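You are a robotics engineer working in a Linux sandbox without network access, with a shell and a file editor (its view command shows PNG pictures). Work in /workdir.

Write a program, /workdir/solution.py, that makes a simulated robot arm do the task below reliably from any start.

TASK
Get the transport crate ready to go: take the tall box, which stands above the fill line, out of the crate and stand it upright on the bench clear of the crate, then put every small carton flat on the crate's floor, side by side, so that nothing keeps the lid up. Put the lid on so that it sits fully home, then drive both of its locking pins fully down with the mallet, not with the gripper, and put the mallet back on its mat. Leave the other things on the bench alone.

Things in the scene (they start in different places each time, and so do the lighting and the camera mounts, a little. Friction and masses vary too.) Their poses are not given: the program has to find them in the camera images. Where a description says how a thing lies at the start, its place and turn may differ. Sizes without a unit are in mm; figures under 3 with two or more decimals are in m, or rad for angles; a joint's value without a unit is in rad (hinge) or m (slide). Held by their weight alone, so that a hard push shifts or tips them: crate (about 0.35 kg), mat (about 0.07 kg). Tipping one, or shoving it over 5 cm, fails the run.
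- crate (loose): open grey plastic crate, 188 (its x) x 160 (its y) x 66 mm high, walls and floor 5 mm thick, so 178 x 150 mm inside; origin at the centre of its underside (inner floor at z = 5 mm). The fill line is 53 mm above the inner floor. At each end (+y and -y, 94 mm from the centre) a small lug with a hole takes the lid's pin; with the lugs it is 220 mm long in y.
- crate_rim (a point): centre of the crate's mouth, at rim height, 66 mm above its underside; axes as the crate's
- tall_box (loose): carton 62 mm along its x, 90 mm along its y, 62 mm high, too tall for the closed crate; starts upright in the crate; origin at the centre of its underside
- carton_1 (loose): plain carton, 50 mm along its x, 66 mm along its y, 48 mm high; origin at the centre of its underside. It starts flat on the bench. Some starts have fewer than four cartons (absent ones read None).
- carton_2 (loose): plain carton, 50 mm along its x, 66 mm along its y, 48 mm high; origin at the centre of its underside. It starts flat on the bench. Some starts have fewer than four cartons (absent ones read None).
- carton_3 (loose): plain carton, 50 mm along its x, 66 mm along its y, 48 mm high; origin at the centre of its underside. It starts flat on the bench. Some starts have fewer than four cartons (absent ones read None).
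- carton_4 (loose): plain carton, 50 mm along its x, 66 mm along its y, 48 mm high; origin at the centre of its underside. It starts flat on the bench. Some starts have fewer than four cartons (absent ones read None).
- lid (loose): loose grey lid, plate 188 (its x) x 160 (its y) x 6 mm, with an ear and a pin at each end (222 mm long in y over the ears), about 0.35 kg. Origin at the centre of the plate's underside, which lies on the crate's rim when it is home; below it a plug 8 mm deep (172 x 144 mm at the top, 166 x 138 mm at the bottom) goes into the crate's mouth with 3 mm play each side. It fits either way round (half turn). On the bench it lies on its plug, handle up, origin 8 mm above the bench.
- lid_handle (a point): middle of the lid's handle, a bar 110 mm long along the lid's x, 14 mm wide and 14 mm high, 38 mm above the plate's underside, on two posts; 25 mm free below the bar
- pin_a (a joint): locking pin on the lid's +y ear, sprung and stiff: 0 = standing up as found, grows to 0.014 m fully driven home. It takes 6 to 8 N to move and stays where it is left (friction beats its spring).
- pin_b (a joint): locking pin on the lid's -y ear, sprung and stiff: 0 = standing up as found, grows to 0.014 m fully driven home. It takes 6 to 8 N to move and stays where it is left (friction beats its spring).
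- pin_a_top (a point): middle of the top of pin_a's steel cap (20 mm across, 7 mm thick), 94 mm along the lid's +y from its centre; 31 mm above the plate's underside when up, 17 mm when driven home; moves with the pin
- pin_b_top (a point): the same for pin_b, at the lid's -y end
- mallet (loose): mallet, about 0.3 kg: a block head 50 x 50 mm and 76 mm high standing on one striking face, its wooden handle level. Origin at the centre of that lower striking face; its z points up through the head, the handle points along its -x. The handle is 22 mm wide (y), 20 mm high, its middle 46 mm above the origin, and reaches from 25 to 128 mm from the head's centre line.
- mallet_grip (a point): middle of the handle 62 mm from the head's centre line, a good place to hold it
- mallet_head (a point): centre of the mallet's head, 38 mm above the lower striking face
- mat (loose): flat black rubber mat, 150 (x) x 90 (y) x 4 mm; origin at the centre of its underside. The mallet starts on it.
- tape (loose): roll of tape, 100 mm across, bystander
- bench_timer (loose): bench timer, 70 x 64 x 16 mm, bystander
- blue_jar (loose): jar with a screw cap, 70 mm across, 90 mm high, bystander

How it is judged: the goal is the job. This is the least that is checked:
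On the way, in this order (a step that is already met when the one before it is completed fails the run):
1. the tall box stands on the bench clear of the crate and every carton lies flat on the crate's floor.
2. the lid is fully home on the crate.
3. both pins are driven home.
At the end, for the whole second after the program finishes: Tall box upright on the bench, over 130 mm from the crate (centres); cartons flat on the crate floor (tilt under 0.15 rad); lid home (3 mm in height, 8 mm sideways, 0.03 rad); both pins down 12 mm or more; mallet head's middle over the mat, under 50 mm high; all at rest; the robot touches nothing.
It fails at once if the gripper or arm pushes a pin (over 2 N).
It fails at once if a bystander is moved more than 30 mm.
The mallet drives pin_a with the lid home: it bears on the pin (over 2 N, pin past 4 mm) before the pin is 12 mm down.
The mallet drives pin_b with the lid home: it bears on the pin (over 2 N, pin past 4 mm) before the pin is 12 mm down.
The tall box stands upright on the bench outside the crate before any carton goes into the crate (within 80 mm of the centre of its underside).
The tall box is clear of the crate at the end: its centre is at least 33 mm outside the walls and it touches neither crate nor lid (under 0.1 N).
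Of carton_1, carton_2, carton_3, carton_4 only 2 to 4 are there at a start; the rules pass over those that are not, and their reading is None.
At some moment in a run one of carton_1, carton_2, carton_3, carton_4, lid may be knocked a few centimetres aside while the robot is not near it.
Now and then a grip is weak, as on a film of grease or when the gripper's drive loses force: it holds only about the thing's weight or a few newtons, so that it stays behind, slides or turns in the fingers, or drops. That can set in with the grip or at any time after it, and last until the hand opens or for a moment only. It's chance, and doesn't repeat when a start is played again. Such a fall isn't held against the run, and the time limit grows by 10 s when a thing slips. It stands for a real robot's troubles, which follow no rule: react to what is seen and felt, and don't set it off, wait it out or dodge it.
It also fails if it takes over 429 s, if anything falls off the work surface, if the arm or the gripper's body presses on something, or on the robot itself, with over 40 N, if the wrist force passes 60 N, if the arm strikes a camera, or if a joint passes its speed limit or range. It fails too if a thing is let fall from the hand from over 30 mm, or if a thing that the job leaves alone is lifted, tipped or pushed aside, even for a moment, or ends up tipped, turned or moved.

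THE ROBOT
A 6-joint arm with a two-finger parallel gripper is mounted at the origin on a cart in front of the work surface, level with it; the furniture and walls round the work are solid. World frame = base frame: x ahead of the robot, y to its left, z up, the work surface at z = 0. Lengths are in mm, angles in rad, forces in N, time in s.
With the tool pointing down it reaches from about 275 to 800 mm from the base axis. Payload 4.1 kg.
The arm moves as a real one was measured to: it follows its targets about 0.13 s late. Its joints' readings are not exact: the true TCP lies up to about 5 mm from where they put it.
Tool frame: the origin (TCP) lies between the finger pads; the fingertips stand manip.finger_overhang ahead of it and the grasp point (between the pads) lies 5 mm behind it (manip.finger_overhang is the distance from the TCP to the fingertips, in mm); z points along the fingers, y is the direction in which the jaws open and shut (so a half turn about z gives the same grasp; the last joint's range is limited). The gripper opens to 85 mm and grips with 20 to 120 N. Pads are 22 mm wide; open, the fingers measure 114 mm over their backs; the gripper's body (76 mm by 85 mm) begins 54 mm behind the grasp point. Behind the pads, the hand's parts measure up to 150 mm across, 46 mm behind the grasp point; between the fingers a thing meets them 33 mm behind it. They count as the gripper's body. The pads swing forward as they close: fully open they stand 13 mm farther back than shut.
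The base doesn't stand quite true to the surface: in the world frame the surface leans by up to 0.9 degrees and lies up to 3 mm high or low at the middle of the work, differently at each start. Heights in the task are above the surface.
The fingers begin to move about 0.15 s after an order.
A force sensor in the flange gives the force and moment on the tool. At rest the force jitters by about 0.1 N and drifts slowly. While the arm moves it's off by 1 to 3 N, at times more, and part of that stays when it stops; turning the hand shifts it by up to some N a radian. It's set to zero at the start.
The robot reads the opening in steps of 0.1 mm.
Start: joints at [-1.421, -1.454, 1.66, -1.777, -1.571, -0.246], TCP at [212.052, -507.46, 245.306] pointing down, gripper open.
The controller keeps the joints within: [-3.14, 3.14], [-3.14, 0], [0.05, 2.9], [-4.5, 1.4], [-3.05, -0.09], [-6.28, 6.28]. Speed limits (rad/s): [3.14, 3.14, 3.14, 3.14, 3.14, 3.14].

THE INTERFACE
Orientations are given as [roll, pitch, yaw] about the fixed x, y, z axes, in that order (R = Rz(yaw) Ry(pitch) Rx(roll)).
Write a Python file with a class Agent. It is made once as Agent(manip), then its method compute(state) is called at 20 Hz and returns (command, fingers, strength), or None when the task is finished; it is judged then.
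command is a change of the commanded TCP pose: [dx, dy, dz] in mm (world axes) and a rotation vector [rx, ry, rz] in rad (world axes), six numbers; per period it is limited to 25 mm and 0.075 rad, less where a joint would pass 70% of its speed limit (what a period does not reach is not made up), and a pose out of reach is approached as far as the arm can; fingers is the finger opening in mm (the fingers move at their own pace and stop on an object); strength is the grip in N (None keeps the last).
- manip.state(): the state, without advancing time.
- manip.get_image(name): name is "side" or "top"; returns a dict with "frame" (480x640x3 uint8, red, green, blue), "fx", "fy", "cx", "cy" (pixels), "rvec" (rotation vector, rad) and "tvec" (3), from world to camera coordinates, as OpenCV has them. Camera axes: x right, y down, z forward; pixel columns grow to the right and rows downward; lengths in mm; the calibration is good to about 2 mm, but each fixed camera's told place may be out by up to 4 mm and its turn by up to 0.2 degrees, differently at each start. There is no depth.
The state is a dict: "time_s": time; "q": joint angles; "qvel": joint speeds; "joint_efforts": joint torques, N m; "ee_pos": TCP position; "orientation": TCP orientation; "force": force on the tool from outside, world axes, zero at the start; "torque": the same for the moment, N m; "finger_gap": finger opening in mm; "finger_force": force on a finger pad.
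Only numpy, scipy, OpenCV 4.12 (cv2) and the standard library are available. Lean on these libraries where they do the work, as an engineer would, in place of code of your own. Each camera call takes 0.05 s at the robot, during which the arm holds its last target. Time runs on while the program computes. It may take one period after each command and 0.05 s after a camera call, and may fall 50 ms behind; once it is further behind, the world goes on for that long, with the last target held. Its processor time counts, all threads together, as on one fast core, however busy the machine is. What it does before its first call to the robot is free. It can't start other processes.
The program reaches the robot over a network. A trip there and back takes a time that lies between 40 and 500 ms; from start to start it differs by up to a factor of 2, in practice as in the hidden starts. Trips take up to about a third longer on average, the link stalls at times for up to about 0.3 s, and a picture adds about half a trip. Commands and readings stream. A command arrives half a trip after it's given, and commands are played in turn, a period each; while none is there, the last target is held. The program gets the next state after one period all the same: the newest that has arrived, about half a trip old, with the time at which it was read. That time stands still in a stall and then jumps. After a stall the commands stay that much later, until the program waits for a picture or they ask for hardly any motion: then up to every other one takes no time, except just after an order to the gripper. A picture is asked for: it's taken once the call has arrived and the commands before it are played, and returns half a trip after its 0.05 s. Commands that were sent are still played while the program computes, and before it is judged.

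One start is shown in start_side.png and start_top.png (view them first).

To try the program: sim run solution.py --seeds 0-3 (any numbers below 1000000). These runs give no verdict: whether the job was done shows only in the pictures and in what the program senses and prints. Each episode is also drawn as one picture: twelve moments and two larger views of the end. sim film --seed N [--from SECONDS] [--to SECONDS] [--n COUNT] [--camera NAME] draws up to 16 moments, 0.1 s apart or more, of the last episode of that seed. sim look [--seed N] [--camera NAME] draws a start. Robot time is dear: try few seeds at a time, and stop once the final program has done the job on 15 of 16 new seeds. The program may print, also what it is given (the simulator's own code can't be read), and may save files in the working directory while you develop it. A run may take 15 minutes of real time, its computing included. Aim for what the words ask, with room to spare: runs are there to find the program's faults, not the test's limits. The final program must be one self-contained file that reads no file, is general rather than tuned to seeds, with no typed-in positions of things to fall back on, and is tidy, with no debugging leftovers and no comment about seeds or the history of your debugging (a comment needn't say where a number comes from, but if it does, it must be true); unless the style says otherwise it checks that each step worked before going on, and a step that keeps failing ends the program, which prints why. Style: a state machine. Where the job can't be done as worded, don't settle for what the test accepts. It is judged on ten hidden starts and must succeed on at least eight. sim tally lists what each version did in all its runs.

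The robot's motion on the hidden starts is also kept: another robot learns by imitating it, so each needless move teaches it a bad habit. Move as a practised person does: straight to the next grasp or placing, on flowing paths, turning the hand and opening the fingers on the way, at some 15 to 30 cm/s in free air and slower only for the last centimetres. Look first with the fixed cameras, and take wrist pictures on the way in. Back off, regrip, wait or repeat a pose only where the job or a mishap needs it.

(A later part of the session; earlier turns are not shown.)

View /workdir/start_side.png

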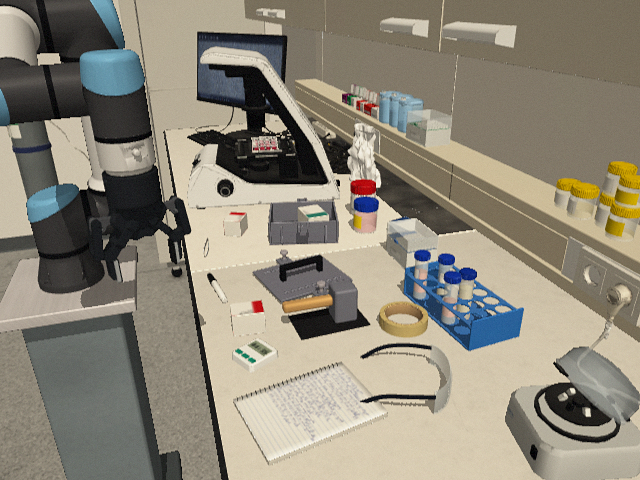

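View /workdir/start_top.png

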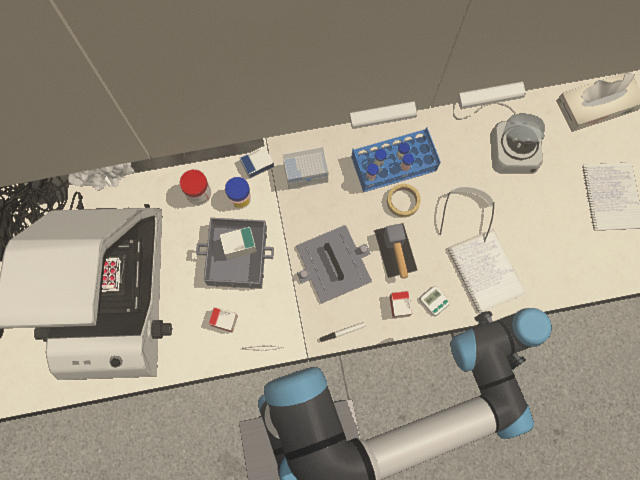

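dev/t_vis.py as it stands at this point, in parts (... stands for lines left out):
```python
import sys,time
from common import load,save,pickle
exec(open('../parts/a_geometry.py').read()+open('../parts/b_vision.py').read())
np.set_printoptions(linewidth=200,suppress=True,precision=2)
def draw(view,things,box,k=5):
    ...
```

```bash
cd /workdir/parts; cat > 0_head.py <<'E'
"""Pack a transport crate: tall box out, cartons in, lid on, both pins driven with the mallet.

The arm is stiff and its readings come late, so it cannot feel its way: the job rests on
measuring. Box models of the things are fitted to the edges in both fixed cameras, and the
blue caps on the arm's wrist, which show in every picture, tie the cameras to the arm. A state
machine (class Agent) picks the next job from what the scene looks like, so that a knocked,
slipped or fallen thing is found again and dealt with like any other.
"""

E
python3 - <<'E'
s=open('a_geometry.py').read()
s=s.replace("from collections import deque, namedtuple","from collections import Counter, namedtuple")
s=s.replace("from itertools import product","from itertools import islice, product")
s=s.replace('''def yaw_of(pose):
    return np.arctan2(pose[1, 0], pose[0, 0])
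''','''def angle_between(a, b):
    return np.arccos(np.clip((np.trace(a[:3, :3].T @ b[:3, :3]) - 1) / 2, -1, 1))


def turns_of(pose, count, span=2 * np.pi):
    return [nudged(pose, 0, UP * span * k / count) for k in range(count)]


def levelled(pose, up):
    """The pose turned the least way that makes one of its own directions point up."""
    direction = pose[:3, :3] @ up
    axis = np.cross(direction, UP)
    return nudged(pose, 0, unit(axis) * np.arctan2(np.linalg.norm(axis), direction[2]))
''')
s=s.replace('''def flat_pose(x, y, z, yaw):
    return pose_of((x, y, z), (0, 0, yaw))
''','''def flat_pose(x, y, z, yaw):
    return pose_of((x, y, z), (0, 0, yaw))


HALF_TURN = flat_pose(0, 0, 0, np.pi)
''')
s=s.replace('''        """Range and shaded colour of what each unit ray meets first: a box or the bench."""''','''        """Range (infinite for a miss) and shaded colour of the box each unit ray meets first."""''')
s=s.replace('''        colour[np.isinf(ranges[box, ray])] = WHITE[:3]
''','')
s=s.replace("WHITE, GREY, BLACK = (1, 1, 1, .5)","WHITE, GREY, BLACK = (1, 1, 1, .58)")
old=s[s.index("class Shape:"):s.index("def mirrored(")]
new='''class Shape:
    """A thing's solid in its own frame, and the ways it can rest.

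    `rests` maps the thing's own direction that points up to the number of regrasps it then
    takes to stand it upright. `cue` is the colour by which it is first spotted.
    """

    def __init__(self, name, cue, spacing, rests, *boxes):
        self.name, self.cue, self.rests = name, cue, {(0, 0, 1): 0, **rests}
        self.solid = Solid.of(*boxes)
        self.points, self.directions = self.solid.edge_points(spacing, inset=4)
        self.outline = self.solid.edge_points(10)[0]
        self.size = np.ptp(self.outline, axis=0)
        self.core = self.solid.centre[0]

    def nearest_rest(self, pose):
        return max(self.rests, key=lambda up: pose[2, :3] @ up)

    def resting(self, pose, place):
        """The pose shifted so that the thing stands on a place, its core right above it."""
        foot = np.r_[apply(pose, self.core)[:2], apply(pose, self.outline)[:, 2].min()]
        return nudged(pose, place - foot)

    def displacement(self, a, b):
        """The furthest that any point moves between two poses."""
        return np.linalg.norm(apply(a, self.outline) - apply(b, self.outline), axis=1).max()


def printed_box(name, width, length, height, ink):
    """A white box with a band of ink across one end of its top, and one inked side."""
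    x, y = width / 2, length / 2
    side = 1 if length < FULL_OPENING else 2
    rests = {(1, 0, 0): side, (-1, 0, 0): side, (0, 1, 0): 1, (0, -1, 0): 1, (0, 0, -1): 2}
    return Shape(name, ink, 6, rests,
                 ((-x, x), (-y, y), (0, height), WHITE),
                 ((.7 - x, x - .7), (y - .3 * length, y - .7), (height - .1, height + .1), ink),
                 ((-x - .1, -x + .1), (.7 - y, y - .7), (.7, height - .7), ink))


'''
s=s.replace(old,new)
s=s.replace('Shape("crate", 12,','Shape("crate", None, 12, {},').replace('Shape("lid", 10,','Shape("lid", BLACK, 10, {},').replace('Shape("mat", 12,','Shape("mat", None, 12, {},')
s=s.replace('Shape("mallet", 7,','Shape("mallet", WOOD, 7, {(-1, 0, 0): 1, (0, 1, 0): 2, (0, -1, 0): 2, (0, 0, -1): 2},').replace("(1, 75), RUBBER","(0, 75), RUBBER")
s=s.replace("FULL_OPENING = 85\nFINGER_OVERHANG = 14\n","JOINT_LIMITS = np.array([[-3.14, 3.14], [-3.14, 0], [.05, 2.9], [-4.5, 1.4], [-3.05, -.09], [-6.28, 6.28]])\nFINGER_OVERHANG = 14\n")
s=s.replace("MALLET_GRIP = np.array([-62.0, 0.0, 46.0])","MALLET_GRIP = np.array([-62.0, 0.0, 46.0])\nFULL_OPENING = 85")
s=s.replace('''    evidence: float = 0.0  # how much of it was seen when the pose was last measured
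''','''    evidence: float = 0.0  # how much of it was seen when the pose was measured; 0 if only expected
    lost: bool = False     # it was looked for at this pose and is not there
''').replace("return apply(self.pose, self.shape.middle)","return apply(self.pose, self.shape.core)")
s=s.replace('''    @property
    def middle(self):''','''    @property
    def outline(self):
        return apply(self.pose, self.shape.outline)

    @property
    def middle(self):''')
open('a_geometry.py','w').write(s)

s=open('b_vision.py').read()
s=s.replace('''    """A picture, white-balanced on the bench, with its camera and the arm as it stood."""

    def __init__(self, name, frame, camera, arm):
        self.name, self.camera, self.arm = name, camera, arm
''','''    """A picture, white-balanced on the bench, with its camera and the arm as it stood.

    The backdrop is what the camera would show without the arm and the things of the job.
    """

    def __init__(self, name, frame, camera, arm, backdrop):
        self.name, self.camera, self.arm = name, camera, arm
        self.backdrop = np.ones(frame.shape, np.float32) if backdrop is None else backdrop
''')
s=s.replace('''            rays = camera.rays(pixels[:, None] + TAP_OFFSETS[:, None] * normals[:, None])
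            colours = world.trace(camera.eye, rays.reshape(-1, 3))[1].reshape(rays.shape)
''','''            across = pixels[:, None] + TAP_OFFSETS[:, None] * normals[:, None]
            ranges, colours = world.trace(camera.eye, camera.rays(across).reshape(-1, 3))
            colours = np.where(np.isinf(ranges).reshape(len(pixels), -1, 1),
                               sample(view.backdrop, pixels[:, None]), colours.reshape(len(pixels), -1, 3))
''')
s=s.replace('under each of many level shifts','under each of many shifts').replace("for axis in np.eye(3)[:2]]","for axis in np.eye(3)]")
s=s.replace("+ np.diag(damping), rates.T","+ damping, rates.T").replace("r / 3, (.01, .01))","r / 3, 0.01 * np.eye(2))")
s=s.replace('''LEVEL, FREE = [0, 1, 5], [0, 1, 2, 3, 4, 5]
DAMPING = np.array([.003, .003, .003, 10, 10, 10])''','''# The motions a fit may make: columns of shift and turn.
FREE = np.eye(6)
LEVEL = FREE[:, [0, 1, 5]]
DAMPING = np.diag([.003, .003, .003, 10, 10, 10])''')
s=s.replace('''            offsets, weights, rates, _ = map(np.concatenate, zip(*(e.measure(pose, reach) for e in edges)))
            step = np.zeros(6)
            step[freedom] = robust_solve(rates[:, freedom], offsets, weights, reach / 3, DAMPING[freedom])
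''','''            offsets, weights, rates = map(np.concatenate, zip(*(e.measure(pose, reach) for e in edges)))
            step = freedom @ robust_solve(rates @ freedom, offsets, weights, reach / 3,
                                          freedom.T @ DAMPING @ freedom)
''').replace("rates)], normals\n","rates)]\n")
old=s[s.index("def best_nearby("):s.index("def picture_shift")]
new='''def level_shifts(reach, step):
    return np.array(list(product(steps(reach, step), steps(reach, step), [0])))


def best_nearby(shape, guess, views, others, shifts, yaws=(0,)):
    """The best supported of the given shifts and turns of a guess."""
    edges = visible_edges(shape, guess, views, others)
    if not edges:
        return Fit(guess, 0.0, 0.0)
    poses = [nudged(guess, 0, UP * yaw) for yaw in yaws]
    support = np.array([sum(e.coarse_support(pose, shifts) for e in edges) for pose in poses])
    k, j = np.unravel_index(support.argmax(), support.shape)
    return Fit(nudged(poses[k], shifts[j]), 8 + sum(e.weight.sum() for e in edges), support[k, j])


def best_fits(fits, count):
    return sorted(fits, key=lambda fit: -fit.score)[:count]


def search(shape, guesses, views, others, reach, turn):
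    """The best fit within a level distance and a turn of any of the guesses."""
    yaw_step = 12.5 / shape.size.max()
    rough = [best_nearby(shape, guess, views, others, level_shifts(reach, 5), steps(turn, yaw_step))
             for guess in guesses]
    close = [best_nearby(shape, fit.pose, views, others, level_shifts(6, 1.5), steps(1.2, 0.3) * yaw_step)
             for fit in best_fits(rough, 2)]
    return best_fits([refine(shape, fit.pose, views, others, reaches=((1.5, 1.5),)) for fit in close], 1)[0]


'''
s=s.replace(old,new)
open('b_vision.py','w').write(s)
E
cat > c_scene.py <<'E'
# ---------------------------------------------------------------------------
# The scene: where everything is
# ---------------------------------------------------------------------------

CELL = 4          # of the maps of the bench
BULK_HEIGHT = 95  # assumed for large things that are no part of the job
GOOD_FIT, FAIR_FIT = 0.75, 0.55
ENOUGH_EDGE = 18  # with less expected in a picture, a thing counts as hidden
MOVED = 4         # a smaller change of pose is taken for measuring noise


class Mishap(Exception):
    """A step did not work; the message says what was noticed."""


def cells_of(points):
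    """Row and column in the maps of the bench for each point."""
    index = np.rint((points[..., :2] - (AREA_X[0], AREA_Y[0])) / CELL).astype(int)
    index = np.clip(index, 0, (np.ptp(AREA_X) // CELL - 1, np.ptp(AREA_Y) // CELL - 1))
    return index[..., 0], index[..., 1]


def paint(image, points, value):
    """Fill the convex outline of the points in a map of the bench."""
    corners = np.stack(cells_of(points)[::-1], -1).astype(np.int32)
    cv2.fillConvexPoly(image, cv2.convexHull(corners), value)


def distance_from(mask):
    return cv2.distanceTransform((~mask).astype(np.uint8), cv2.DIST_L2, 5) * CELL


class Scene:
    def __init__(self):
        self.calibration = Calibration()
        self.crate = self.box = self.lid = self.mat = self.mallet = None
        self.cartons = []
        self.mallet_on_mat = None  # the mallet's first pose, in the mat's frame
        self.backdrops = {}
        self.from_clutter = self.from_bulk = self.shade = None

    def things(self, without=None):
        everything = [self.crate, self.box, self.lid, self.mat, self.mallet, *self.cartons]
        return [thing for thing in everything if thing not in (None, without)]

    def placed(self, without=None):
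        return [thing for thing in self.things(without) if not thing.lost]

    def recalibrate(self, views, update, *measurements):
        """Run a calibration update; the things stay where the top camera saw them."""
        things = self.things()
        pixels = [self.calibration.camera("top").project(thing.middle) for thing in things]
        update(*measurements)
        for thing, pixel in zip(things, pixels):
            middle = self.calibration.camera("top").point_at(pixel, thing.middle[2])
            thing.pose = nudged(thing.pose, middle - thing.middle)
        for view in views:
            view.camera = self.calibration.camera(view.name)

    # The first look

    def discover(self, top, side):
        """Find everything in a pair of pictures, with no idea yet of where it is."""
        def patches(colour, height, lengths, widths):
            return [flat_pose(*centre, 0, yaw) for centre, yaw, length, width in top.patches(colour, height)
                    if lengths[0] < length < lengths[1] and widths[0] < width < widths[1]
                    and np.hypot(*centre) < REACH[1] + 20]

        def found(shape, guesses, reach, turn):
            fit = search(shape, guesses, [top], self.things(), reach, turn) if guesses else None
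            return Thing(shape, fit.pose, fit.evidence) if fit and fit.score > FAIR_FIT else None

        def required(shape, *where):
            thing = found(shape, *where)
            if thing is None:
                raise Mishap(f"the {shape.name} is not in the picture")
            return thing

        self.crate = self.box = self.lid = self.mat = self.mallet = None
        self.cartons = []
        bands = patches(GREEN, 67, (45, 110), (15, 90))
        self.crate = required(CRATE, [p for band in bands for p in turns_of(band, 6, np.pi)], 70, 0.26)
        self.box = required(TALL_BOX, [p @ pose_of((0, -31, CRATE_FLOOR))
                                       for band in bands for p in turns_of(band, 4)], 25, 0.3)
        self.lid = required(LID, [nudged(bar, LID_PLUG * UP) for bar in patches(BLACK, 42, (90, 140), (8, 40))
                                  if np.linalg.norm(bar[:3, 3] - self.crate.middle) > 140], 10, 0.12)
        handles = patches(WOOD, 52, (80, 125), (12, 35))
        self.mat = required(MAT, [p for handle in handles for p in turns_of(handle, 6, np.pi)], 110, 0.26)
        self.mallet = required(MALLET, [p @ pose_of((76, 0, MAT_HEIGHT))
                                        for handle in handles for p in turns_of(handle, 2)], 5, 0.05)
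        for band in sorted(patches(RED, 48, (35, 95), (10, 62)), key=lambda band: -band[0, 3]):
            if all(carton.solid.distance(band[:3, 3] + 40 * UP) > 10 for carton in self.cartons):
                carton = found(CARTON, [p @ pose_of((0, -23, 0)) for p in turns_of(band, 4)], 20, 0.4)
                if carton and all(other.solid.distance(carton.middle) > 20 for other in self.cartons):
                    self.cartons.append(carton)
        if len(self.cartons) < 2:
            raise Mishap("fewer than two cartons are in the picture")
        self.find_surface(top, side)
        self.mallet_on_mat = np.linalg.inv(self.mat.pose) @ self.mallet.pose
        self.map_clutter(top)
        self.backdrops = {view.name: self.backdrop_of(view) for view in (top, side)}

    def find_surface(self, top, side):
        """Calibrate the bench's height and lean on the things that both cameras see well."""
        sharp = (self.crate, self.box, self.lid, *self.cartons)
        points, pixels = [], []
        for thing in sharp:
            thing.pose = refine(thing.shape, thing.pose, [top], self.things(thing), reaches=((1.5,),)).pose
            for edges in visible_edges(thing.shape, thing.pose, [side], self.things(thing)):
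                shift = picture_shift(side, *edges.in_picture(thing.pose), edges.taps, edges.weight, 5)
                if shift is not None:
                    points.append(thing.middle)
                    pixels.append(side.camera.project(thing.middle) + shift)
        if len(points) < 3:
            raise Mishap("too few things show in the side picture to find the bench's height")
        self.recalibrate([top, side], self.calibration.sight_things, np.array(points), pixels)
        for thing in sharp:
            thing.pose, _, thing.evidence = refine(thing.shape, thing.pose, [top, side], self.things(thing),
                                                   reaches=((1.5,),))

    def map_clutter(self, top):
        """Map what else is on the bench: all that is dark, coloured or finely marked."""
        tones = sample(top.tones, top.camera.project(area_grid(CELL)))
        brightness = tones[..., 0]
        marks = (cv2.morphologyEx(brightness, cv2.MORPH_BLACKHAT, np.ones((5, 5))) > 0.1).astype(np.uint8)
        lines = cv2.HoughLinesP(marks, 1, np.pi / 360, 70, minLineLength=450 / CELL, maxLineGap=160 / CELL)
        for x0, y0, x1, y1 in () if lines is None else lines[:, 0]:
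            if abs(x1 - x0) < 0.05 * abs(y1 - y0) and marks[:, x0 - 1:x0 + 2].any(1).mean() > 0.55:
                cv2.line(marks, (x0, y0), (x1, y1), 0, 3)  # a joint between two bench tops
        known = np.zeros_like(marks)
        for thing in self.things():
            paint(known, top.camera.point_at(top.camera.project(thing.outline), 0), 1)
        unexplained = cv2.dilate(known, np.ones((7, 7))) == 0
        coloured = np.linalg.norm(tones[..., 1:], axis=2) > 0.2
        clutter = unexplained & ((marks > 0) | (brightness < 0.42) | coloured)
        self.shade = unexplained & (brightness < 0.8)
        covered = (clutter | self.shade).astype(np.float32)
        beyond_edge = covered.mean(1) > 0.8
        covered[beyond_edge] = 0
        bulk = cv2.dilate((cv2.blur(covered, (15, 15)) > 0.78).astype(np.uint8), np.ones((13, 13)))
        clutter[beyond_edge] = clutter[[0, -1]] = clutter[:, [0, -1]] = True
        self.from_clutter, self.from_bulk = distance_from(clutter), distance_from(bulk > 0)

    def backdrop_of(self, view):
        backdrop = cv2.blur(view.rgb, (3, 3))
        for thing in self.things():
            outline = cv2.convexHull(np.rint(view.camera.project(thing.outline)).astype(np.int32))
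            cv2.fillConvexPoly(backdrop, outline, WHITE)
            cv2.polylines(backdrop, [outline], True, WHITE, 7)
        return backdrop

    # Later looks

    def track(self, thing, views, least_score=FAIR_FIT):
        """Look for a thing at and round its place; it is marked as lost if it is plainly not there."""
        shape, others = thing.shape, self.placed(thing)
        fit = refine(shape, thing.pose, views, others, reaches=((2, 1.5),))
        if fit.expected < ENOUGH_EDGE:
            return
        if fit.score < GOOD_FIT:
            moved = search(shape, [nudged(thing.pose, 0, UP * yaw) for yaw in (0, -0.5, 0.5)], views, others, 60, 0.25)
            if (moved.score > max(fit.score + 0.1, GOOD_FIT - 0.1) and moved.evidence > fit.evidence
                    and self.overlap(thing, moved.pose) < 4):
                fit = moved
        if len(views) > 1 and not thing.evidence:
            askew = refine(shape, fit.pose, views, others, FREE)
            if askew.score > fit.score + 0.1 and shape.displacement(askew.pose, fit.pose) > MOVED:
                fit = askew
        thing.lost = fit.score < least_score
        if not thing.lost and (fit.evidence > thing.evidence or shape.displacement(fit.pose, thing.pose) > MOVED):
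            thing.pose, thing.evidence = fit.pose, fit.evidence

    def pose_in_hand(self, thing, tool, view):
        """The held thing's pose, which may have slid or turned between the pads; None if unclear."""
        shape, others = thing.shape, self.placed(thing)
        along, jaws, down, tcp = tool[:3].T
        pads = tcp - 5 * down
        slides = steps(12 if shape is MALLET else 0, 3)[:, None, None] * 4 * along
        shifts = (slides + np.arange(-3, 28, 1.5)[:, None] * down).reshape(-1, 3)
        freedom = np.array([np.r_[down, 0, 0, 0], np.r_[np.cross(jaws, thing.pose[:3, 3] - pads), jaws]]).T

        def best_at(pivots):
            guesses = [pose_of(pads, pivot * jaws) @ pose_of(-pads) @ thing.pose for pivot in pivots]
            rough = best_fits([best_nearby(shape, guess, [view], others, shifts) for guess in guesses], 3)
            return best_fits([refine(shape, fit.pose, [view], others, freedom) for fit in rough], 1)[0]

        unchanged = refine(shape, thing.pose, [view], others, freedom[:, :1], ((1.5, 1.5),))
        fit = best_at([0])
        if fit.score < GOOD_FIT:
            fit = best_at(steps(2.1 if shape is MALLET else 0.6, 0.15))
        if fit.score < unchanged.score + 0.12:
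            fit = unchanged
        return fit.pose if fit.score > FAIR_FIT - 0.1 else None

    def find_fallen(self, thing, top, side):
        """Search for a lost thing in any attitude, first where its colour shows, then all round."""
        shape, others = thing.shape, self.placed(thing)
        spotted = [np.r_[centre, 0] for view in (top, side) for centre, _, length, _ in view.patches(shape.cue, 35)
                   if 12 < length < 200 and np.linalg.norm(centre - thing.middle[:2]) < 260]
        seeds = [place for place in sorted(spotted, key=lambda place: np.linalg.norm(place - thing.middle))
                 if all(other.solid.distance(place + 35 * UP) > 12 for other in others if other.shape is shape)]
        around = sorted(level_shifts(70, 70), key=np.linalg.norm)
        best = Fit(thing.pose, 0.0, 0.0)
        for seed in seeds[:3] + [thing.middle * (1, 1, 0) + shift for shift in around]:
            best = best_fits([best, self.fit_any_attitude(thing, seed, top, side, others)], 1)[0]
            if best.score > GOOD_FIT - 0.05:
                break
        if best.score < FAIR_FIT:
            raise Mishap(f"the {shape.name} cannot be found")
        thing.pose, thing.evidence, thing.lost = self.settled(thing, best.pose), best.evidence, False

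    def fit_any_attitude(self, thing, seed, top, side, others):
        """The best fit near a place: every rest and yaw from above, then height and lean in both views."""
        shape, views = thing.shape, [top, side]
        ray = unit(top.camera.eye - seed)
        shifts = (level_shifts(8, 4)[:, None] + steps(20, 4)[:, None] * ray).reshape(-1, 3)
        offset = shape.core - shape.solid.centre[-1] if shape is MALLET else np.zeros(3)

        def closer(poses, keep):
            rough = best_fits([best_nearby(shape, pose, views, others, shifts) for pose in poses], keep)
            fits = [refine(shape, fit.pose, views, others, FREE, ((4, 3), (3, 2), (1.5, 1.5))) for fit in rough]
            return best_fits([fit._replace(expected=fit.expected + 10 + 8 * max(0, self.overlap(thing, fit.pose) - 3))
                              for fit in fits], 3)

        attitudes = [pose for up in shape.rests for pose in turns_of(levelled(pose_of(rotvec=(1e-3, 0, 0)), up), 12)]
        guesses = [shape.resting(pose, seed + (pose[:3, :3] @ offset) * (1, 1, 0)) for pose in attitudes]
        yaws = steps(0.2, min(0.17, 15 / shape.size.max()))
        flat = best_fits([best_nearby(shape, pose, [top], others, level_shifts(42, 6), yaws) for pose in guesses], 8)
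        fits = closer([nudged(fit.pose, rise * ray) for fit in flat for rise in (15, 55)], 5)
        if FAIR_FIT / 2 < fits[0].score < GOOD_FIT:
            leans = [size * np.array([np.cos(a), np.sin(a), 0]) for size in (0.25, 0.55) for a in np.arange(8) * np.pi / 4]
            poses = [fit.pose for fit in fits] + [nudged(fit.pose, 25 * ray) for fit in flat[:2]]
            fits += closer([pose_of(apply(pose, shape.core), lean) @ pose_of(-apply(pose, shape.core)) @ pose
                            for pose in poses for lean in leans], 6)
        return best_fits(fits, 1)[0]

    def overlap(self, thing, pose):
        """How deep a thing at a pose would reach into the bench or another thing."""
        points = apply(pose, np.vstack([thing.shape.outline, thing.shape.core]))
        others = self.placed(thing)
        into_others = -Solid.union([other.solid for other in others]).distance(points).min()
        round_others = -thing.shape.solid.at(pose).distance(np.concatenate([o.outline for o in others])).min()
        return max(into_others, round_others, -points[:, 2].min())

    def floor_under(self, shape, place):
        """The point on which a thing would come to rest if let down at a place."""
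        in_crate = (np.abs(apply(np.linalg.inv(self.crate.pose), place)[:2]) < CRATE_INSIDE / 2).all()
        on_mat = (np.abs(apply(np.linalg.inv(self.mat.pose), place)[:2]) < MAT.size[:2] / 2).all()
        in_crate_height = CRATE_RIM - LID_PLUG if shape is LID else CRATE_FLOOR
        return np.r_[place[:2], in_crate_height if in_crate else MAT_HEIGHT if on_mat else 0]

    def settled(self, thing, pose):
        """A measured pose made exactly level and flush if it is very nearly so."""
        shape = thing.shape
        level = shape.resting(levelled(pose, shape.nearest_rest(pose)), self.floor_under(shape, apply(pose, shape.core)))
        return level if shape.displacement(level, pose) < MOVED else pose

    def height_map(self, without, margin=12):
        """The height of things over the bench, grown sideways by a margin; the crate counts as full."""
        heights = np.where(self.from_bulk == 0, BULK_HEIGHT, 0).astype(np.float32)
        crate = Solid.of(((-94, 94), (-80, 80), (0, CRATE_RIM), GREY)).at(self.crate.pose)
        corners = Solid.union([crate] + [thing.solid for thing in self.things(without)]).corners()
        for box in corners[corners[..., 2].max(1).argsort()]:
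            paint(heights, box, box[:, 2].max())
        size = 2 * (margin // CELL) + 1
        return cv2.dilate(heights, cv2.getStructuringElement(cv2.MORPH_ELLIPSE, (size, size)))

    # What is done

    def in_crate_frame(self, thing):
        return np.linalg.inv(self.crate.pose) @ thing.pose

    def is_packed(self, carton):
        local = self.in_crate_frame(carton)
        return (local[2, 2] > np.cos(0.1) and abs(local[2, 3] - CRATE_FLOOR) < 4
                and (np.abs(local[:2, 3]) < CRATE_INSIDE / 2).all())

    def box_is_out(self):
        local = self.in_crate_frame(self.box)
        return (local[2, 2] > np.cos(0.06) and abs(local[2, 3]) < 3 and np.hypot(*local[:2, 3]) > 150
                and self.crate.solid.distance(self.box.outline).min() > 10
                and self.from_clutter[cells_of(self.box.outline)].min() > 0)

    def lid_is_home(self):
        local = self.in_crate_frame(self.lid)
        return (local[2, 2] > np.cos(0.025) and abs(local[2, 3] - CRATE_RIM) < 2.5
                and np.hypot(*local[:2, 3]) < 7 and abs(local[1, 0]) < 0.06)

    def mallet_is_on_mat(self):
        head = apply(np.linalg.inv(self.mat.pose), self.mallet.middle)
        return self.mallet.pose[2, 2] > np.cos(0.1) and (np.abs(head[:2]) < MAT.size[:2] / 2 - 8).all() and head[2] < 46


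E
python3 - <<'E'
s=open('d_plan.py').read()
paths=s[s.index("def ease("):s.index("def room_for_hand")]
paths=paths.replace("""    least = ease(np.linalg.norm(turn), TURN_SPEED, 4 * TURN_SPEED).size * PERIOD
""","""    least = ease(np.linalg.norm(turn * (1.6, 1.6, 1)), TURN_SPEED, 4 * TURN_SPEED).size * PERIOD
""").replace("ease(top - height, SPEED,","ease(top - height, LIFT_SPEED,").replace("""        return [nudged(start, u * shift, u * turn) for u in ease(np.linalg.norm(shift), SPEED, ACCELERATION / 2)[1:]]""","""        progress = ease(np.linalg.norm(shift), LIFT_SPEED, ACCELERATION / 2)
        return [nudged(start, u * shift, u * turn) for u in progress[1:]]""")
head='''# ---------------------------------------------------------------------------
# Planning: paths
# ---------------------------------------------------------------------------

PERIOD = 0.05
SPEED, LIFT_SPEED, TURN_SPEED, ACCELERATION = 255, 210, 1.15, 850
HEADROOM = 15       # kept above known things while moving sideways
CRUISE_HEIGHT = 60  # kept above the bench away from both ends of a move


'''
rest='''def vantage(scene, place, tool, q, least_distance):
    """The nearest high tool pose in which the arm hides a place from neither camera."""
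    points = place * (1, 1, 0) + level_shifts(100, 50) + 40 * UP
    eyes = [scene.calibration.camera(name).eye for name in ("top", "side")]
    spots = area_grid(60, 180).reshape(-1, 3)
    radius, distance = np.hypot(*spots[:, :2].T), np.linalg.norm(spots - tool[:3, 3], axis=1)
    usable = (radius > REACH[0] + 50) & (radius < REACH[1] - 80) & (distance >= least_distance)
    usable &= scene.from_bulk[cells_of(spots)] > WRIST_ROOM
    best, fewest = None, np.inf
    for spot in spots[usable][distance[usable].argsort()]:
        pose = nudged(levelled(tool, -UP), spot - tool[:3, 3])
        arm = arm_solid(link_frames(joints_for(pose, q)), FULL_OPENING)
        hidden = sum(np.isfinite(arm.trace(eye, unit(points - eye))[0]).sum() for eye in eyes)
        if hidden < fewest:
            best, fewest = pose, hidden
        if hidden == 0:
            break
    return best


# ---------------------------------------------------------------------------
# Planning: how to hold a thing and where to put it
# ---------------------------------------------------------------------------

LET_GO_HEIGHT = 2.5  # the arm is too stiff to feel its way down, so things are let go just above their place
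WRIST_ROOM = 110     # kept between the wrist's axis and large bystanders
MOST_LEAN = 0.9      # of the hand, when a toppled thing is stood up
SLIGHT_LEAN = 0.3    # of the hand, at a thing's final place


@dataclass
class Job:
    """Moving one thing: how to hold it and where it goes."""
    thing: Thing
    grasp: np.ndarray  # the tool's pose in the thing's frame
    width: float
    opening: float
    goal: np.ndarray = None
    shifts_in_hand: int = 0

    def lean(self, up):
        """The hand's angle from the vertical when the given direction of the thing points up."""
        return np.arccos(np.clip(-self.grasp[:3, 2] @ up, -1, 1))

    def regrasps_left(self):
        """How many more grasps it takes, after this one, to bring the thing to its final place."""
        shape = self.thing.shape
        usual = self.lean(UP) < SLIGHT_LEAN and (shape is not CARTON or abs(self.grasp[0, 1]) > 0.9)
        return 0 if usual else 1 + min((turns for up, turns in shape.rests.items() if self.lean(up) < MOST_LEAN),
                                       default=9)


def room_for_hand(tool, gap, things):
    """The least distance from the hand to the things and the bench."""
    hand = hand_solid(gap).at(tool)
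    room = hand.corners()[..., 2].min()
    near = [thing for thing in things if np.linalg.norm(thing.outline - tool[:3, 3], axis=1).min() < 180]
    if near:
        fingers = hand.only(slice(4)).edge_points(8)[0]
        room = min(room, hand.distance(np.concatenate([thing.outline for thing in near])).min(),
                   Solid.union([thing.solid for thing in near]).distance(fingers).min())
    return room


def arm_fits(scene, tool, q, without):
    """Whether the arm reaches a tool pose, and with a leaning hand has room for its wrist."""
    q = joints_for(tool, q)
    frames = link_frames(q)
    wrist = frames[4, :3, 3]
    if (np.linalg.norm(frames[-1, :3, 3] - tool[:3, 3]) > 2 or np.hypot(*wrist[:2]) < REACH[0] - 10
            or (q < JOINT_LIMITS[:, 0] + 0.15).any() or (q > JOINT_LIMITS[:, 1] - 0.15).any()):
        return False
    if -tool[2, 2] > np.cos(SLIGHT_LEAN):
        return True
    points = arm_solid(frames, 0).only([1, 2, 3, -1]).edge_points(30)[0]
    return ((points[:, 2] > scene.height_map(without, 4)[cells_of(points)] + 5).all()
            and scene.from_bulk[cells_of(wrist)] > WRIST_ROOM / 2)


def grasp_options(shape):
    """Every way of holding a thing: the tool's pose in its frame, the width gripped, and a dislike."""
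    def pinch(point, jaws, approach, width, depth):
        pose = pose_of(point + approach * (depth - fingertip_reach(width)))
        pose[:3, :3] = np.stack([np.cross(jaws, approach), jaws, approach], 1)
        return pose, width

    def round_about(jaws):
        first = -UP if jaws[2] == 0 else np.array([1.0, 0, 0])
        return [np.cos(a) * first + np.sin(a) * np.cross(jaws, first) for a in np.arange(16) * np.pi / 8]

    x, y, z = np.eye(3)
    if shape is LID:
        yield *pinch(LID_BAR * z, y, -z, 14, 19), 0
    elif shape is MALLET:
        for (jaws, width), outwards in product(((y, 22), (z, 20)), (0, 22, 44)):
            for approach in round_about(jaws):
                yield *pinch(MALLET_GRIP - outwards * x, jaws, approach, width, 15), outwards / 40
    else:
        for jaws, width in zip((x, y, z), shape.size.round()):
            for approach, aside in product(round_about(jaws), (0, -6, 6, -12, 12)) if width < FULL_OPENING else ():
                point = shape.core + aside * np.cross(jaws, approach)
                yield *pinch(point, jaws, approach, width, 20 - shape.size[2] / 2), abs(aside) / 25


def plan_job(scene, thing, tool, q):
    """The best way to move a thing on, and its merit: few regrasps, an upright hand, room for error."""
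    options = []
    for grasp, width, dislike in grasp_options(thing.shape):
        job = Job(thing, grasp, width, width)
        lean = job.lean(thing.pose[2, :3])
        if lean < MOST_LEAN:
            next_lean = min(job.lean(up) + 9 * turns for up, turns in thing.shape.rests.items()
                            if job.lean(up) < MOST_LEAN or turns == 0) % 9
            options.append((5 * job.regrasps_left() + 2 * max(lean, next_lean) + dislike, job))
    others, best, best_merit = scene.things(thing), None, -np.inf
    for cost, job in sorted(options, key=lambda option: option[0]):
        if 6 / 3 - cost <= best_merit:
            break
        turns = [turn_between(tool, thing.pose @ grasp) for grasp in (job.grasp, job.grasp @ HALF_TURN)]
        if np.argmin([np.linalg.norm(turn) + 3 * max(0, abs(q[5] - turn[2]) - 3) for turn in turns]):
            job.grasp = job.grasp @ HALF_TURN
        room = -np.inf
        for spare in (11, 8, 6, 4.5, 3, 2):
            if room < spare and job.width + 2 * spare <= FULL_OPENING:
                outside = room_for_hand(thing.pose @ job.grasp, job.width + 2 * spare, others)
                if min(spare, outside) > room:
                    room, job.opening = min(spare, outside), job.width + 2 * spare
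        merit = min(room, 6) / 3 - cost
        palm = hand_solid(job.width).only(slice(4, None)).at(job.grasp)
        if (room > 1 and merit > best_merit and palm.distance(thing.shape.outline).min() > 0
                and arm_fits(scene, thing.pose @ job.grasp, q, thing)):
            job.goal = plan_goal(scene, job, q)
            if job.goal is not None:
                best, best_merit = job, merit
    return best, best_merit


def plan_goal(scene, job, q):
    """Where the thing goes as it is held: its final place, or else the bench, as upright as can be."""
    thing, shape = job.thing, job.thing.shape

    def candidates():
        if shape is LID:
            yield from both_ways(scene.crate.pose @ pose_of(CRATE_RIM * UP), thing.pose)
        if shape is CARTON and job.regrasps_left() == 0:
            for slot in islice(open_slots(scene, thing), 1):
                yield from both_ways(slot, thing.pose)
        if shape is MALLET and job.lean(UP) < MOST_LEAN:
            first = scene.mat.pose @ scene.mallet_on_mat
            yield from (nudged(first, 0, UP * turn) for turn in sorted(steps(np.pi, np.pi / 4), key=abs))
        for up in sorted(shape.rests, key=lambda up: (shape.rests[up], job.lean(up))):
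            if job.lean(up) < MOST_LEAN and shape is not LID:
                yield from islice(free_spots(scene, job, levelled(thing.pose, up)), 40)

    for goal in candidates():
        tool = nudged(goal @ job.grasp, LET_GO_HEIGHT * UP)
        if room_for_hand(tool, job.width, scene.things(thing)) > 1.5 and arm_fits(scene, tool, q, thing):
            return goal
    return None


def both_ways(goal, pose):
    """A goal and its half turn, the one nearer in turn to a pose first."""
    return sorted([goal, goal @ HALF_TURN], key=lambda option: angle_between(option, pose))


def crate_slots(scene):
    """The cartons' places: two rows along the crate's y, with room for fingers beside each."""
    paired = [(35, 36.2), (35, -36.2), (-35, 36.2), (-35, -36.2)]
    layout = {2: [(35, 0), (-35, 0)], 3: paired[:2] + [(-35, 0)]}.get(len(scene.cartons), paired)
    facing = np.sign(scene.crate.pose[0, 0])
    return [scene.crate.pose @ pose_of((x * facing, y * facing, CRATE_FLOOR)) for x, y in layout]


def open_slots(scene, carton):
    """The slots that are free for a carton, each shifted if need be to where there is most room."""
    others = [scene.crate] + [other for other in scene.cartons if other is not carton]
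    walls = Solid.union([thing.solid for thing in others]).only(slice(1, None))
    grasp, width, _ = next(grasp_options(CARTON))

    def room(pose):
        return min(walls.distance(apply(pose, CARTON.outline)).min(),
                   room_for_hand(nudged(pose @ grasp, LET_GO_HEIGHT * UP), width, others) + 1)

    for slot in crate_slots(scene):
        if walls.distance(apply(slot, CARTON.core)) > 12:
            if room(slot) < 4.5:
                nearby = [slot @ pose_of((x, y, 0)) for x in (0, -3, 3, -6, 6) for y in (0, -1.5, 1.5, -3, 3)]
                slot = max(nearby, key=room)
            if room(slot) > 3:
                yield slot


def free_spots(scene, job, attitude):
    """Poses on the open bench, the best first: clear of all else and not far to carry."""
    thing, shape = job.thing, job.thing.shape
    taken = np.zeros(scene.shade.shape, np.uint8)
    for other in scene.things(thing):
        finger_room = (16, 0, 0) if other.shape is CARTON else 0
        for box in other.solid._replace(half=other.solid.half + finger_room).corners():
            paint(taken, box, 1)
    from_things = np.minimum(distance_from(taken > 0), scene.from_bulk - 10)
    places = area_grid(8).reshape(-1, 3)
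    radius, cells = np.hypot(*places[:, :2].T), cells_of(places)
    places = places[(radius > REACH[0] + 30) & (radius < REACH[1] - 30) & (scene.from_bulk[cells] > 85)
                    & (np.minimum(from_things, scene.from_clutter)[cells] > 28)
                    & (np.linalg.norm(places - scene.crate.pose[:3, 3], axis=1) > 165)]
    fingers = apply(job.grasp, hand_solid(job.width + 16).only(slice(2)).corners().reshape(-1, 3))
    widest = np.pi / 2 if job.lean(attitude[2, :3]) < SLIGHT_LEAN else np.pi
    ranked = []
    for turn in steps(widest, widest / 4) if len(places) else ():
        pose = shape.resting(nudged(attitude, 0, UP * turn), np.zeros(3))
        footprint = np.unique(apply(pose, shape.outline)[:, :2].round(), axis=0)
        footprint = np.concatenate([footprint, footprint / 2])
        under, beside = (cells_of(places[:, None, :2] + xy) for xy in (footprint, apply(pose, fingers)[:, :2]))
        to_clutter = scene.from_clutter[under].min(1)
        to_things = np.minimum(from_things[under].min(1), from_things[beside].min(1) + 8)
        merit = (np.minimum(to_clutter, 20) + np.minimum(to_things, 40) - 20 * scene.shade[under].mean(1)
                 - 0.04 * np.linalg.norm(places - thing.middle, axis=1) - 3 * abs(turn))
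        merit[(to_clutter < 8) | (to_things < 16)] = -np.inf
        for _ in range(4):
            k = merit.argmax()
            if np.isfinite(merit[k]):
                ranked.append((merit[k], nudged(pose, places[k])))
                merit[np.linalg.norm(places - places[k], axis=1) < 60] = -np.inf
    return (pose for _, pose in sorted(ranked, key=lambda entry: -entry[0]))


def way_out(scene, thing):
    """The shift that takes a thing from under one of the crate's lugs; zero if it is free to rise."""
    lugs = scene.crate.solid.only(slice(5, None))
    top = thing.outline[:, 2].max()
    if top > CRATE_RIM:
        return np.zeros(3)
    raised = nudged(thing.pose, (CRATE_RIM - top) * UP)
    outwards = scene.crate.pose[:3, 1] * np.sign(scene.in_crate_frame(thing)[1, 3])
    points = lugs.edge_points(4)[0]
    return next((distance * outwards for distance in range(0, 40, 2)
                 if thing.shape.solid.at(nudged(raised, distance * outwards)).distance(points).min() > 2), np.zeros(3))


def plan_strike(scene, job, pins, q):
    """The mallet's pose on the first of the pins, turned so that the hand has room at all of them."""
    level = levelled(job.thing.pose, UP)

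    def cost(turn):
        total = abs(turn)
        for pin in pins:
            tool = MALLET.resting(nudged(level, 0, UP * turn), pin - (PIN_STROKE + 3) * UP) @ job.grasp
            total += max(0, WRIST_ROOM - scene.from_bulk[cells_of(tool[:3, 3])]) / 20
            total += 10 * (room_for_hand(tool, job.width, scene.things(job.thing)) < 6)
            total += 10 * (not arm_fits(scene, tool, q, job.thing))
        return total

    turn = 0 if cost(0) == 0 else min(steps(np.pi, np.pi / 8), key=cost)
    return MALLET.resting(nudged(level, 0, UP * turn), pins[0])


'''
open('d_plan.py','w').write(head+paths+rest)
E
cat > e_agent.py <<'E'
# ---------------------------------------------------------------------------
# The state machine
# ---------------------------------------------------------------------------

GRIP = {TALL_BOX: 25, CARTON: 20, LID: 30, MALLET: 65}
BUMP_FORCE = 22
PIN_STOP_FORCE = 11  # more than a moving pin can bear
PIN_OVERTRAVEL = 2.2  # taken up by the give in the grip
MOST_MISHAPS = 5     # in a row
MOST_GRASPS = 9      # of one thing


class State(Enum):
    DISCOVER = auto()   # find everything
    CHOOSE = auto()     # decide which thing to move next, and how
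    APPROACH = auto()   # bring the hand over it and see that it is still there
    GRASP = auto()
    CARRY = auto()      # bring it over its goal and see how it sits in the hand
    SET_DOWN = auto()
    DRIVE_PIN = auto()
    RECOVER = auto()    # after a mishap: get clear and look
    SURVEY = auto()     # search for lost things with the arm out of the way
    WITHDRAW = auto()   # lift the hand away and check the result
    DONE = auto()


class Agent:
    """A state is a method that returns the next state; one that moves yields a tool pose each period."""

    def __init__(self, manip):
        self.manip = manip
        self.scene = Scene()
        self.reading = None
        self.tool = self.command = self.q = None  # as last commanded: on the bench, for the robot, as joints
        self.fingers, self.strength = FULL_OPENING, None
        self.job, self.holding, self.approach_view = None, False, None
        self.pins_left = [PIN_Y, -PIN_Y]
        self.mishaps, self.grasps = 0, Counter()
        self.machine = self.run()

    def compute(self, state):
        self.reading = state
        if self.command is None:
            self.adopt_reading()
        tool = next(self.machine, None)
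        if tool is None:
            return None
        self.tool, self.q = tool, joints_for(self.command, self.q)
        previous, self.command = self.command, self.scene.calibration.to_command(tool, self.q)
        change = np.r_[(self.command - previous)[:3, 3], turn_between(previous, self.command)]
        return change, self.fingers, self.strength

    def run(self):
        state = State.DISCOVER
        while state is not State.DONE:
            try:
                result = getattr(self, state.name.lower())()
                state = result if isinstance(result, State) else (yield from result)
            except Mishap as mishap:
                self.mishaps += 1
                if self.mishaps >= MOST_MISHAPS:
                    self.report(f"giving up in {state.name}: {mishap}")
                    return
                self.report(f"{state.name}: {mishap}")
                state = state if state in (State.DISCOVER, State.SURVEY) else State.RECOVER
        self.report("the crate is packed, closed and locked, and the mallet is on its mat")

    def report(self, message):
        print(f"{self.reading['time_s']:.1f} s, {message}")

    # Sensing

    def adopt_reading(self):
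        self.q = np.array(self.reading["q"])
        self.command, self.tool = link_frames(self.q)[-1], self.scene.calibration.frames(self.q)[-1]

    def look(self, *names):
        """Take pictures with the arm at rest; each also improves the calibration."""
        scene, calibration = self.scene, self.scene.calibration
        images = {name: self.manip.get_image(name) for name in names}
        self.reading = self.manip.state()
        if np.linalg.norm(self.reading["ee_pos"] - self.command[:3, 3]) > 3 > 100 * np.abs(self.reading["qvel"]).max():
            self.adopt_reading()
        q, reach = np.array(self.reading["q"]), 3 if scene.backdrops else 7
        arm = arm_solid(calibration.frames(q), self.reading["finger_gap"])
        for name, image in images.items():
            calibration.tell(name, image)
        views = [View(name, image["frame"], calibration.camera(name), arm, scene.backdrops.get(name))
                 for name, image in images.items()]
        for view in views:
            scene.recalibrate(views, calibration.sight_caps, view, q, reach)
        self.tool = calibration.frames(self.q)[-1] @ np.linalg.inv(link_frames(self.q)[-1]) @ self.command
        if self.holding:
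            self.job.thing.pose = self.tool @ np.linalg.inv(self.job.grasp)
        return views

    def check_places(self, things, views):
        """Follow the things in the views; returns whether any of them has moved."""
        before = [thing.pose for thing in things]
        for thing in things:
            self.scene.track(thing, views)
        for thing in things:
            if thing.lost:
                raise Mishap(f"the {thing.shape.name} is not where it was")
        return any(thing.shape.displacement(thing.pose, pose) > MOVED for thing, pose in zip(things, before))

    def neighbours(self):
        """The things that can be knocked or were just put down, if they are close to the hand."""
        scene = self.scene
        return [thing for thing in (scene.box, scene.lid, *scene.cartons)
                if thing is not self.job.thing and not scene.is_packed(thing)
                and np.linalg.norm((thing.outline - self.tool[:3, 3])[:, :2], axis=1).min() < 90]

    def has_dropped(self):
        return self.holding and self.reading["finger_gap"] < self.job.width - 5

    def check_grip(self):
        """Notice that the thing has left the fingers, and note where it will have fallen."""
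        if self.has_dropped():
            job, shape = self.job, self.job.thing.shape
            pose = self.scene.calibration.frames(np.array(self.reading["q"]))[-1] @ np.linalg.inv(job.grasp)
            floor = self.scene.floor_under(shape, apply(pose, shape.core))
            job.thing.pose = shape.resting(levelled(pose, shape.nearest_rest(pose)), floor)
            job.thing.evidence, job.thing.lost, self.holding = 0, True, False
            raise Mishap(f"the {shape.name} slipped out of the fingers")

    def shifted_in_hand(self, view):
        """See how the thing sits in the fingers; if it has shifted, the grasp is brought up to date."""
        job = self.job
        self.check_grip()
        pose = self.scene.pose_in_hand(job.thing, self.tool, view)
        if pose is None:
            raise Mishap(f"the {job.thing.shape.name} does not show in the hand")
        if job.thing.shape.displacement(pose, job.thing.pose) < LET_GO_HEIGHT:
            return False
        self.report(f"the {job.thing.shape.name} has shifted in the fingers")
        job.thing.pose, job.grasp = pose, np.linalg.inv(pose) @ self.tool
        job.shifts_in_hand += 1
        return True

    # Moving

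    def wait(self, seconds):
        for _ in range(round(seconds / PERIOD)):
            yield self.tool

    def surroundings(self, gap):
        """The heights to stay above, and the points of the hand and its load in the tool frame."""
        points = [hand_solid(gap).edge_points(12)[0]]
        if self.holding:
            load = apply(np.linalg.inv(self.job.grasp), self.job.thing.shape.outline)
            swings = steps(1.2, 1.2) if self.job.thing.shape is MALLET else (0,)  # its head can swing down
            points += [apply(pose_of(rotvec=(0, swing, 0)), load) for swing in swings]
        return self.scene.height_map(self.job.thing if self.holding else None), np.concatenate(points)

    def above(self, tool, gap, at_least=0):
        """The pose over a tool pose from which the last stretch down begins."""
        heights, body = self.surroundings(gap)
        return nudged(tool, max(at_least, free_height(heights, tool, body) + 2 - tool[2, 3]) * UP)

    def move(self, goal, opening=None, until=lambda: False):
        """Go to a tool pose, opening the fingers once they are clear; False if `until` cut it short."""
        heights, body = self.surroundings(self.job.width if self.holding else max(self.fingers, opening or 0))
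        clear, force = free_height(heights, self.tool, body), max(0, self.reading["force"][2])
        for pose in arch(self.tool, goal, heights, body):
            if opening and pose[2, 3] >= clear - 0.1:
                self.fingers = opening
            step = (pose - self.tool)[:3, 3], turn_between(self.tool, pose)
            yield pose
            if self.reading["force"][2] > force + BUMP_FORCE:
                raise Mishap("the hand met something")
            if until():
                return False
            if self.has_dropped():
                yield from self.brake(*step)
        self.fingers = opening or self.fingers
        return True

    def brake(self, shift, turn):
        """Come to a stop after a drop, without sinking any further."""
        try:
            self.check_grip()
        finally:
            for share in (0.8, 0.6, 0.4, 0.2):
                yield nudged(self.tool, share * np.maximum(shift, (-np.inf, -np.inf, 0)), share * turn)

    def pause_and_look(self, *names):
        yield from self.wait(0.1)
        return self.look(*names)

    # What is left to do

    def due(self):
        """The things of which one is to be moved next."""
        scene = self.scene
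        loose = [carton for carton in scene.cartons if not scene.is_packed(carton)]
        if not scene.box_is_out():
            return [scene.box]
        if loose:
            fallen_in = [carton for carton in loose if scene.floor_under(CARTON, carton.middle)[2] == CRATE_FLOOR]
            if fallen_in or next(open_slots(scene, loose[0]), None) is not None:
                return fallen_in or loose
            return [max((carton for carton in scene.cartons if carton not in loose), key=lambda carton: min(
                CARTON.displacement(carton.pose, both_ways(slot, carton.pose)[0]) for slot in crate_slots(scene)))]
        if not scene.lid_is_home():
            return [scene.lid]
        return [scene.mallet] if self.pins_left or not scene.mallet_is_on_mat() else []

    def use_of_load(self):
        """The next state with a thing in the hand."""
        job = self.job
        striking = (job.thing.shape is MALLET and self.pins_left and self.scene.lid_is_home()
                    and job.regrasps_left() == 0 and job.shifts_in_hand < 2)
        return State.DRIVE_PIN if striking else State.CARRY

    # States

    def discover(self):
        self.scene.discover(*self.look("top", "side"))
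        self.mishaps = 0
        return State.CHOOSE

    def choose(self):
        things = self.due()
        if not things:
            return State.WITHDRAW
        plans = [plan_job(self.scene, thing, self.tool, self.q) for thing in things]
        job, _ = max(plans, key=lambda plan: plan[1] - 1e-4 * np.linalg.norm(
            plan[0].thing.middle - self.tool[:3, 3]) if plan[0] else -np.inf)
        if job is None:
            things[0].lost = True
            raise Mishap(f"there is no room to grasp the {things[0].shape.name} or to put it down")
        if self.grasps[job.thing] >= MOST_GRASPS:
            self.mishaps = MOST_MISHAPS
            raise Mishap(f"the {job.thing.shape.name} does not end up in its place")
        self.job = job
        return State.APPROACH

    def approach(self):
        job = self.job
        yield from self.move(self.above(job.thing.pose @ job.grasp, job.opening), job.opening)
        self.approach_view, = yield from self.pause_and_look("side")
        if self.check_places([job.thing] + self.neighbours(), [self.approach_view]):
            self.report(f"something has moved by the {job.thing.shape.name}")
            return State.CHOOSE
        return State.GRASP

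    def grasp(self):
        job, scene = self.job, self.scene
        self.grasps[job.thing] += 1
        yield from self.move(job.thing.pose @ job.grasp)
        self.fingers, self.strength = 0, GRIP[job.thing.shape]
        top, = yield from self.pause_and_look("top")
        for _ in range(30):
            if self.reading["finger_force"] > self.strength / 2:
                break
            yield self.tool
        else:
            raise Mishap(f"the grip on the {job.thing.shape.name} is weak")
        if abs(self.reading["finger_gap"] - job.width) > 4:
            job.thing.lost = True
            raise Mishap(f"the fingers did not close on the {job.thing.shape.name}")
        others = scene.things(job.thing)
        moved = self.check_places([thing for thing in others if thing.evidence], [top])
        moved |= self.check_places([thing for thing in others if not thing.evidence], [top, self.approach_view])
        if moved and job.thing not in self.due():
            raise Mishap("something that was done has come undone")
        if job.thing.shape is LID and not all(carton.evidence for carton in scene.cartons):
            next(carton for carton in scene.cartons if not carton.evidence).lost = True
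            raise Mishap("a packed carton is hidden from both cameras")
        self.holding = True
        if moved or job.thing.shape is CARTON:
            self.replan_goal()
        shift = way_out(scene, job.thing)
        for share in np.diff(ease(np.linalg.norm(shift), SPEED, ACCELERATION / 2)) if shift.any() else ():
            yield nudged(self.tool, share * (shift + 3 * UP))
        return self.use_of_load()

    def replan_goal(self):
        goal = plan_goal(self.scene, self.job, self.q)
        self.job.goal = self.job.goal if goal is None else goal

    def carry(self):
        job = self.job
        boxed = job.thing.shape in (CARTON, TALL_BOX)  # should it drop, the fingers stop short of its top
        yield from self.move(self.above(job.goal @ job.grasp, job.width, boxed * (20 + HEADROOM)))
        view, = yield from self.pause_and_look("side")
        before = job.thing.pose
        turned = self.shifted_in_hand(view) and angle_between(before, job.thing.pose) > 0.06
        if self.check_places(self.neighbours(), [view]) or (turned and job.shifts_in_hand < 3):
            self.replan_goal()
            return State.CARRY
        return State.SET_DOWN

    def set_down(self):
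        job, shape = self.job, self.job.thing.shape
        floor = np.r_[apply(job.goal, shape.core)[:2], apply(job.goal, shape.outline)[:, 2].min()]
        grip_force = self.reading["finger_force"]
        pose = shape.resting(job.thing.pose, floor + LET_GO_HEIGHT * UP)
        if not (yield from self.move(pose @ job.grasp, until=lambda: self.reading["finger_force"] < 0.75 * grip_force)):
            yield from self.wait(0.4)
            self.shifted_in_hand(*self.look("side"))
            return State.SET_DOWN
        self.holding = False
        tight = room_for_hand(self.tool, job.width + 16, self.scene.things(job.thing)) < 4
        self.fingers = job.width + (6 if tight else 16)
        job.thing.pose, job.thing.evidence = job.goal, 0
        yield from self.wait(0.25)
        self.mishaps = 0
        return State.CHOOSE

    def drive_pin(self):
        job, scene = self.job, self.scene
        self.pins_left.sort(key=lambda y: np.linalg.norm(apply(scene.lid.pose, (0, y, 0)) - self.tool[:3, 3]))
        job.thing.pose = self.tool @ np.linalg.inv(job.grasp)
        pins = apply(scene.lid.pose, [(0, y, PIN_TOP) for y in self.pins_left])
        on_pin = plan_strike(scene, job, pins, self.q) @ job.grasp
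        yield from self.move(self.above(on_pin, job.width))
        view, = yield from self.pause_and_look("side")
        if self.shifted_in_hand(view) | self.check_places([scene.lid], [view]):
            self.replan_goal()
            return self.use_of_load()
        if not (yield from self.press(on_pin)):
            job.shifts_in_hand += 1
            raise Mishap("the pin did not come to its stop")
        self.pins_left.pop(0)
        self.mishaps = 0
        return self.use_of_load()

    def press(self, on_pin):
        """Sink onto a pin, push it through its stroke and creep on until its stop is felt."""
        unloaded, start = self.reading["force"][2], self.tool
        touch = start[2, 3] - on_pin[2, 3]
        stop = touch + PIN_STROKE + PIN_OVERTRAVEL
        depth = speed = 0.0
        while depth < stop + 4:
            slowing = np.sqrt(20 ** 2 + ACCELERATION * max(0, touch - 6 - depth) / 2)
            speed = min(speed + ACCELERATION * PERIOD / 2, slowing, max(1.5, 6 * (stop - depth)))
            depth += speed * PERIOD
            yield nudged(start, -depth * UP)
            self.check_grip()
            if self.reading["force"][2] - unloaded > PIN_STOP_FORCE:
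                felt_at = self.scene.calibration.frames(np.array(self.reading["q"]))[-1, 2, 3]
                return on_pin[2, 3] - felt_at > PIN_STROKE - 3
            if self.reading["finger_force"] < self.strength / 2:
                break
        return False

    def recover(self):
        job, scene = self.job, self.scene
        if job and not self.holding and self.fingers == 0 and self.reading["finger_gap"] > 5 and job.thing.evidence:
            self.fingers = job.opening
            yield from self.wait(0.4)
        opening = None if self.holding or not job else job.opening
        yield from self.move(self.above(self.tool, max(self.fingers, opening or job.width) if job else FULL_OPENING), opening)
        lost = [thing for thing in scene.things() if thing.lost]
        if lost == [job and job.thing]:
            views = yield from self.pause_and_look("top", "side")
            scene.track(job.thing, views, GOOD_FIT)
        if any(thing.lost for thing in lost):
            return State.SURVEY
        return self.use_of_load() if self.holding else State.CHOOSE

    def survey(self):
        scene = self.scene
        lost = next(thing for thing in scene.things() if thing.lost)
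        yield from self.move(vantage(scene, lost.middle, self.tool, self.q, 150 * (self.mishaps > 1)))
        views = yield from self.pause_and_look("top", "side")
        for thing in scene.placed(self.job.thing if self.holding else None):
            scene.track(thing, views)
        scene.track(lost, views, GOOD_FIT)
        if lost.lost:
            scene.find_fallen(lost, *views)
        if any(thing.lost for thing in scene.things()):
            return State.SURVEY
        if self.holding:
            self.replan_goal()
        return self.use_of_load() if self.holding else State.CHOOSE

    def withdraw(self):
        scene = self.scene
        yield from self.move(self.above(self.tool, self.fingers, 60))
        self.check_places([scene.box, scene.lid, scene.mallet], (yield from self.pause_and_look("side")))
        return State.CHOOSE if self.due() else State.DONE
E
cd ..; python3 - <<'E'
s=open('dev/wrap.py').read()
s=s.replace("""            p = thing.pose; r = tr(sc, thing, views, *a, **k)
            self.put('track', thing.shape.name, [v.name for v in views], r, p, thing.pose)
""","""            p = thing.pose; f = refine(thing.shape, p, views, sc.placed(thing), reaches=((2, 1.5),)) if 0 else None
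            _last.clear(); r = tr(sc, thing, views, *a, **k)
            self.put('track', thing.shape.name, [v.name for v in views], ('LOST' if thing.lost else 'ok') + ' ' + ' '.join('%.2f/%.0f' % (f.score, f.expected) for f in _last), p, thing.pose)
""").replace("_Base = Agent\n","""_Base = Agent
_last = []
_refine = refine
def refine(*a, **k):
    f = _refine(*a, **k); _last.append(f); return f
""").replace("""        Scene.track = track
""","""        Scene.track = track
        ph = Scene.pose_in_hand
        def pih(sc, thing, tool, view):
            _last.clear(); r = ph(sc, thing, tool, view)
            self.put('track', 'INHAND ' + thing.shape.name, [], ('NONE ' if r is None else '') + ' '.join('%.2f/%.0f' % (f.score, f.expected) for f in _last), thing.pose, thing.pose if r is None else r)
            return r
        Scene.pose_in_hand = pih
""").replace("""    def note(self, *a):
        if isinstance(a[0], str): self.put('note', *a)
""","""    def report(self, m):
        self.put('note', m); super().report(m)
""").replace("[(t.shape.name, t.pose) for t in self.scene.things()]","[(t.shape.name, t.pose, t.evidence, t.lost) for t in self.scene.things()]")
open('dev/wrap.py','w').write(s)
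s=open('dev/t_plan.py').read()
s=s.replace("[round(float(plan_grasp(sc,x,a.tool)[1]),1) for x in (sc.box,*sc.cartons,sc.lid,sc.mallet)]","[(round(float(r[1]),1),float(r[0].opening)) for r in [plan_job(sc,x,a.tool,a.q) for x in (sc.box,*sc.cartons,sc.lid,sc.mallet)]],[round(float(np.linalg.norm(way_out(sc,c)))) for c in sc.cartons]").replace("camera('top'),None)","camera('top'),None,None)")
open('dev/t_plan.py','w').write(s)
E
sh build.sh; cd dev; export OMP_NUM_THREADS=1 OPENBLAS_NUM_THREADS=1; python3 t_plan.py
```

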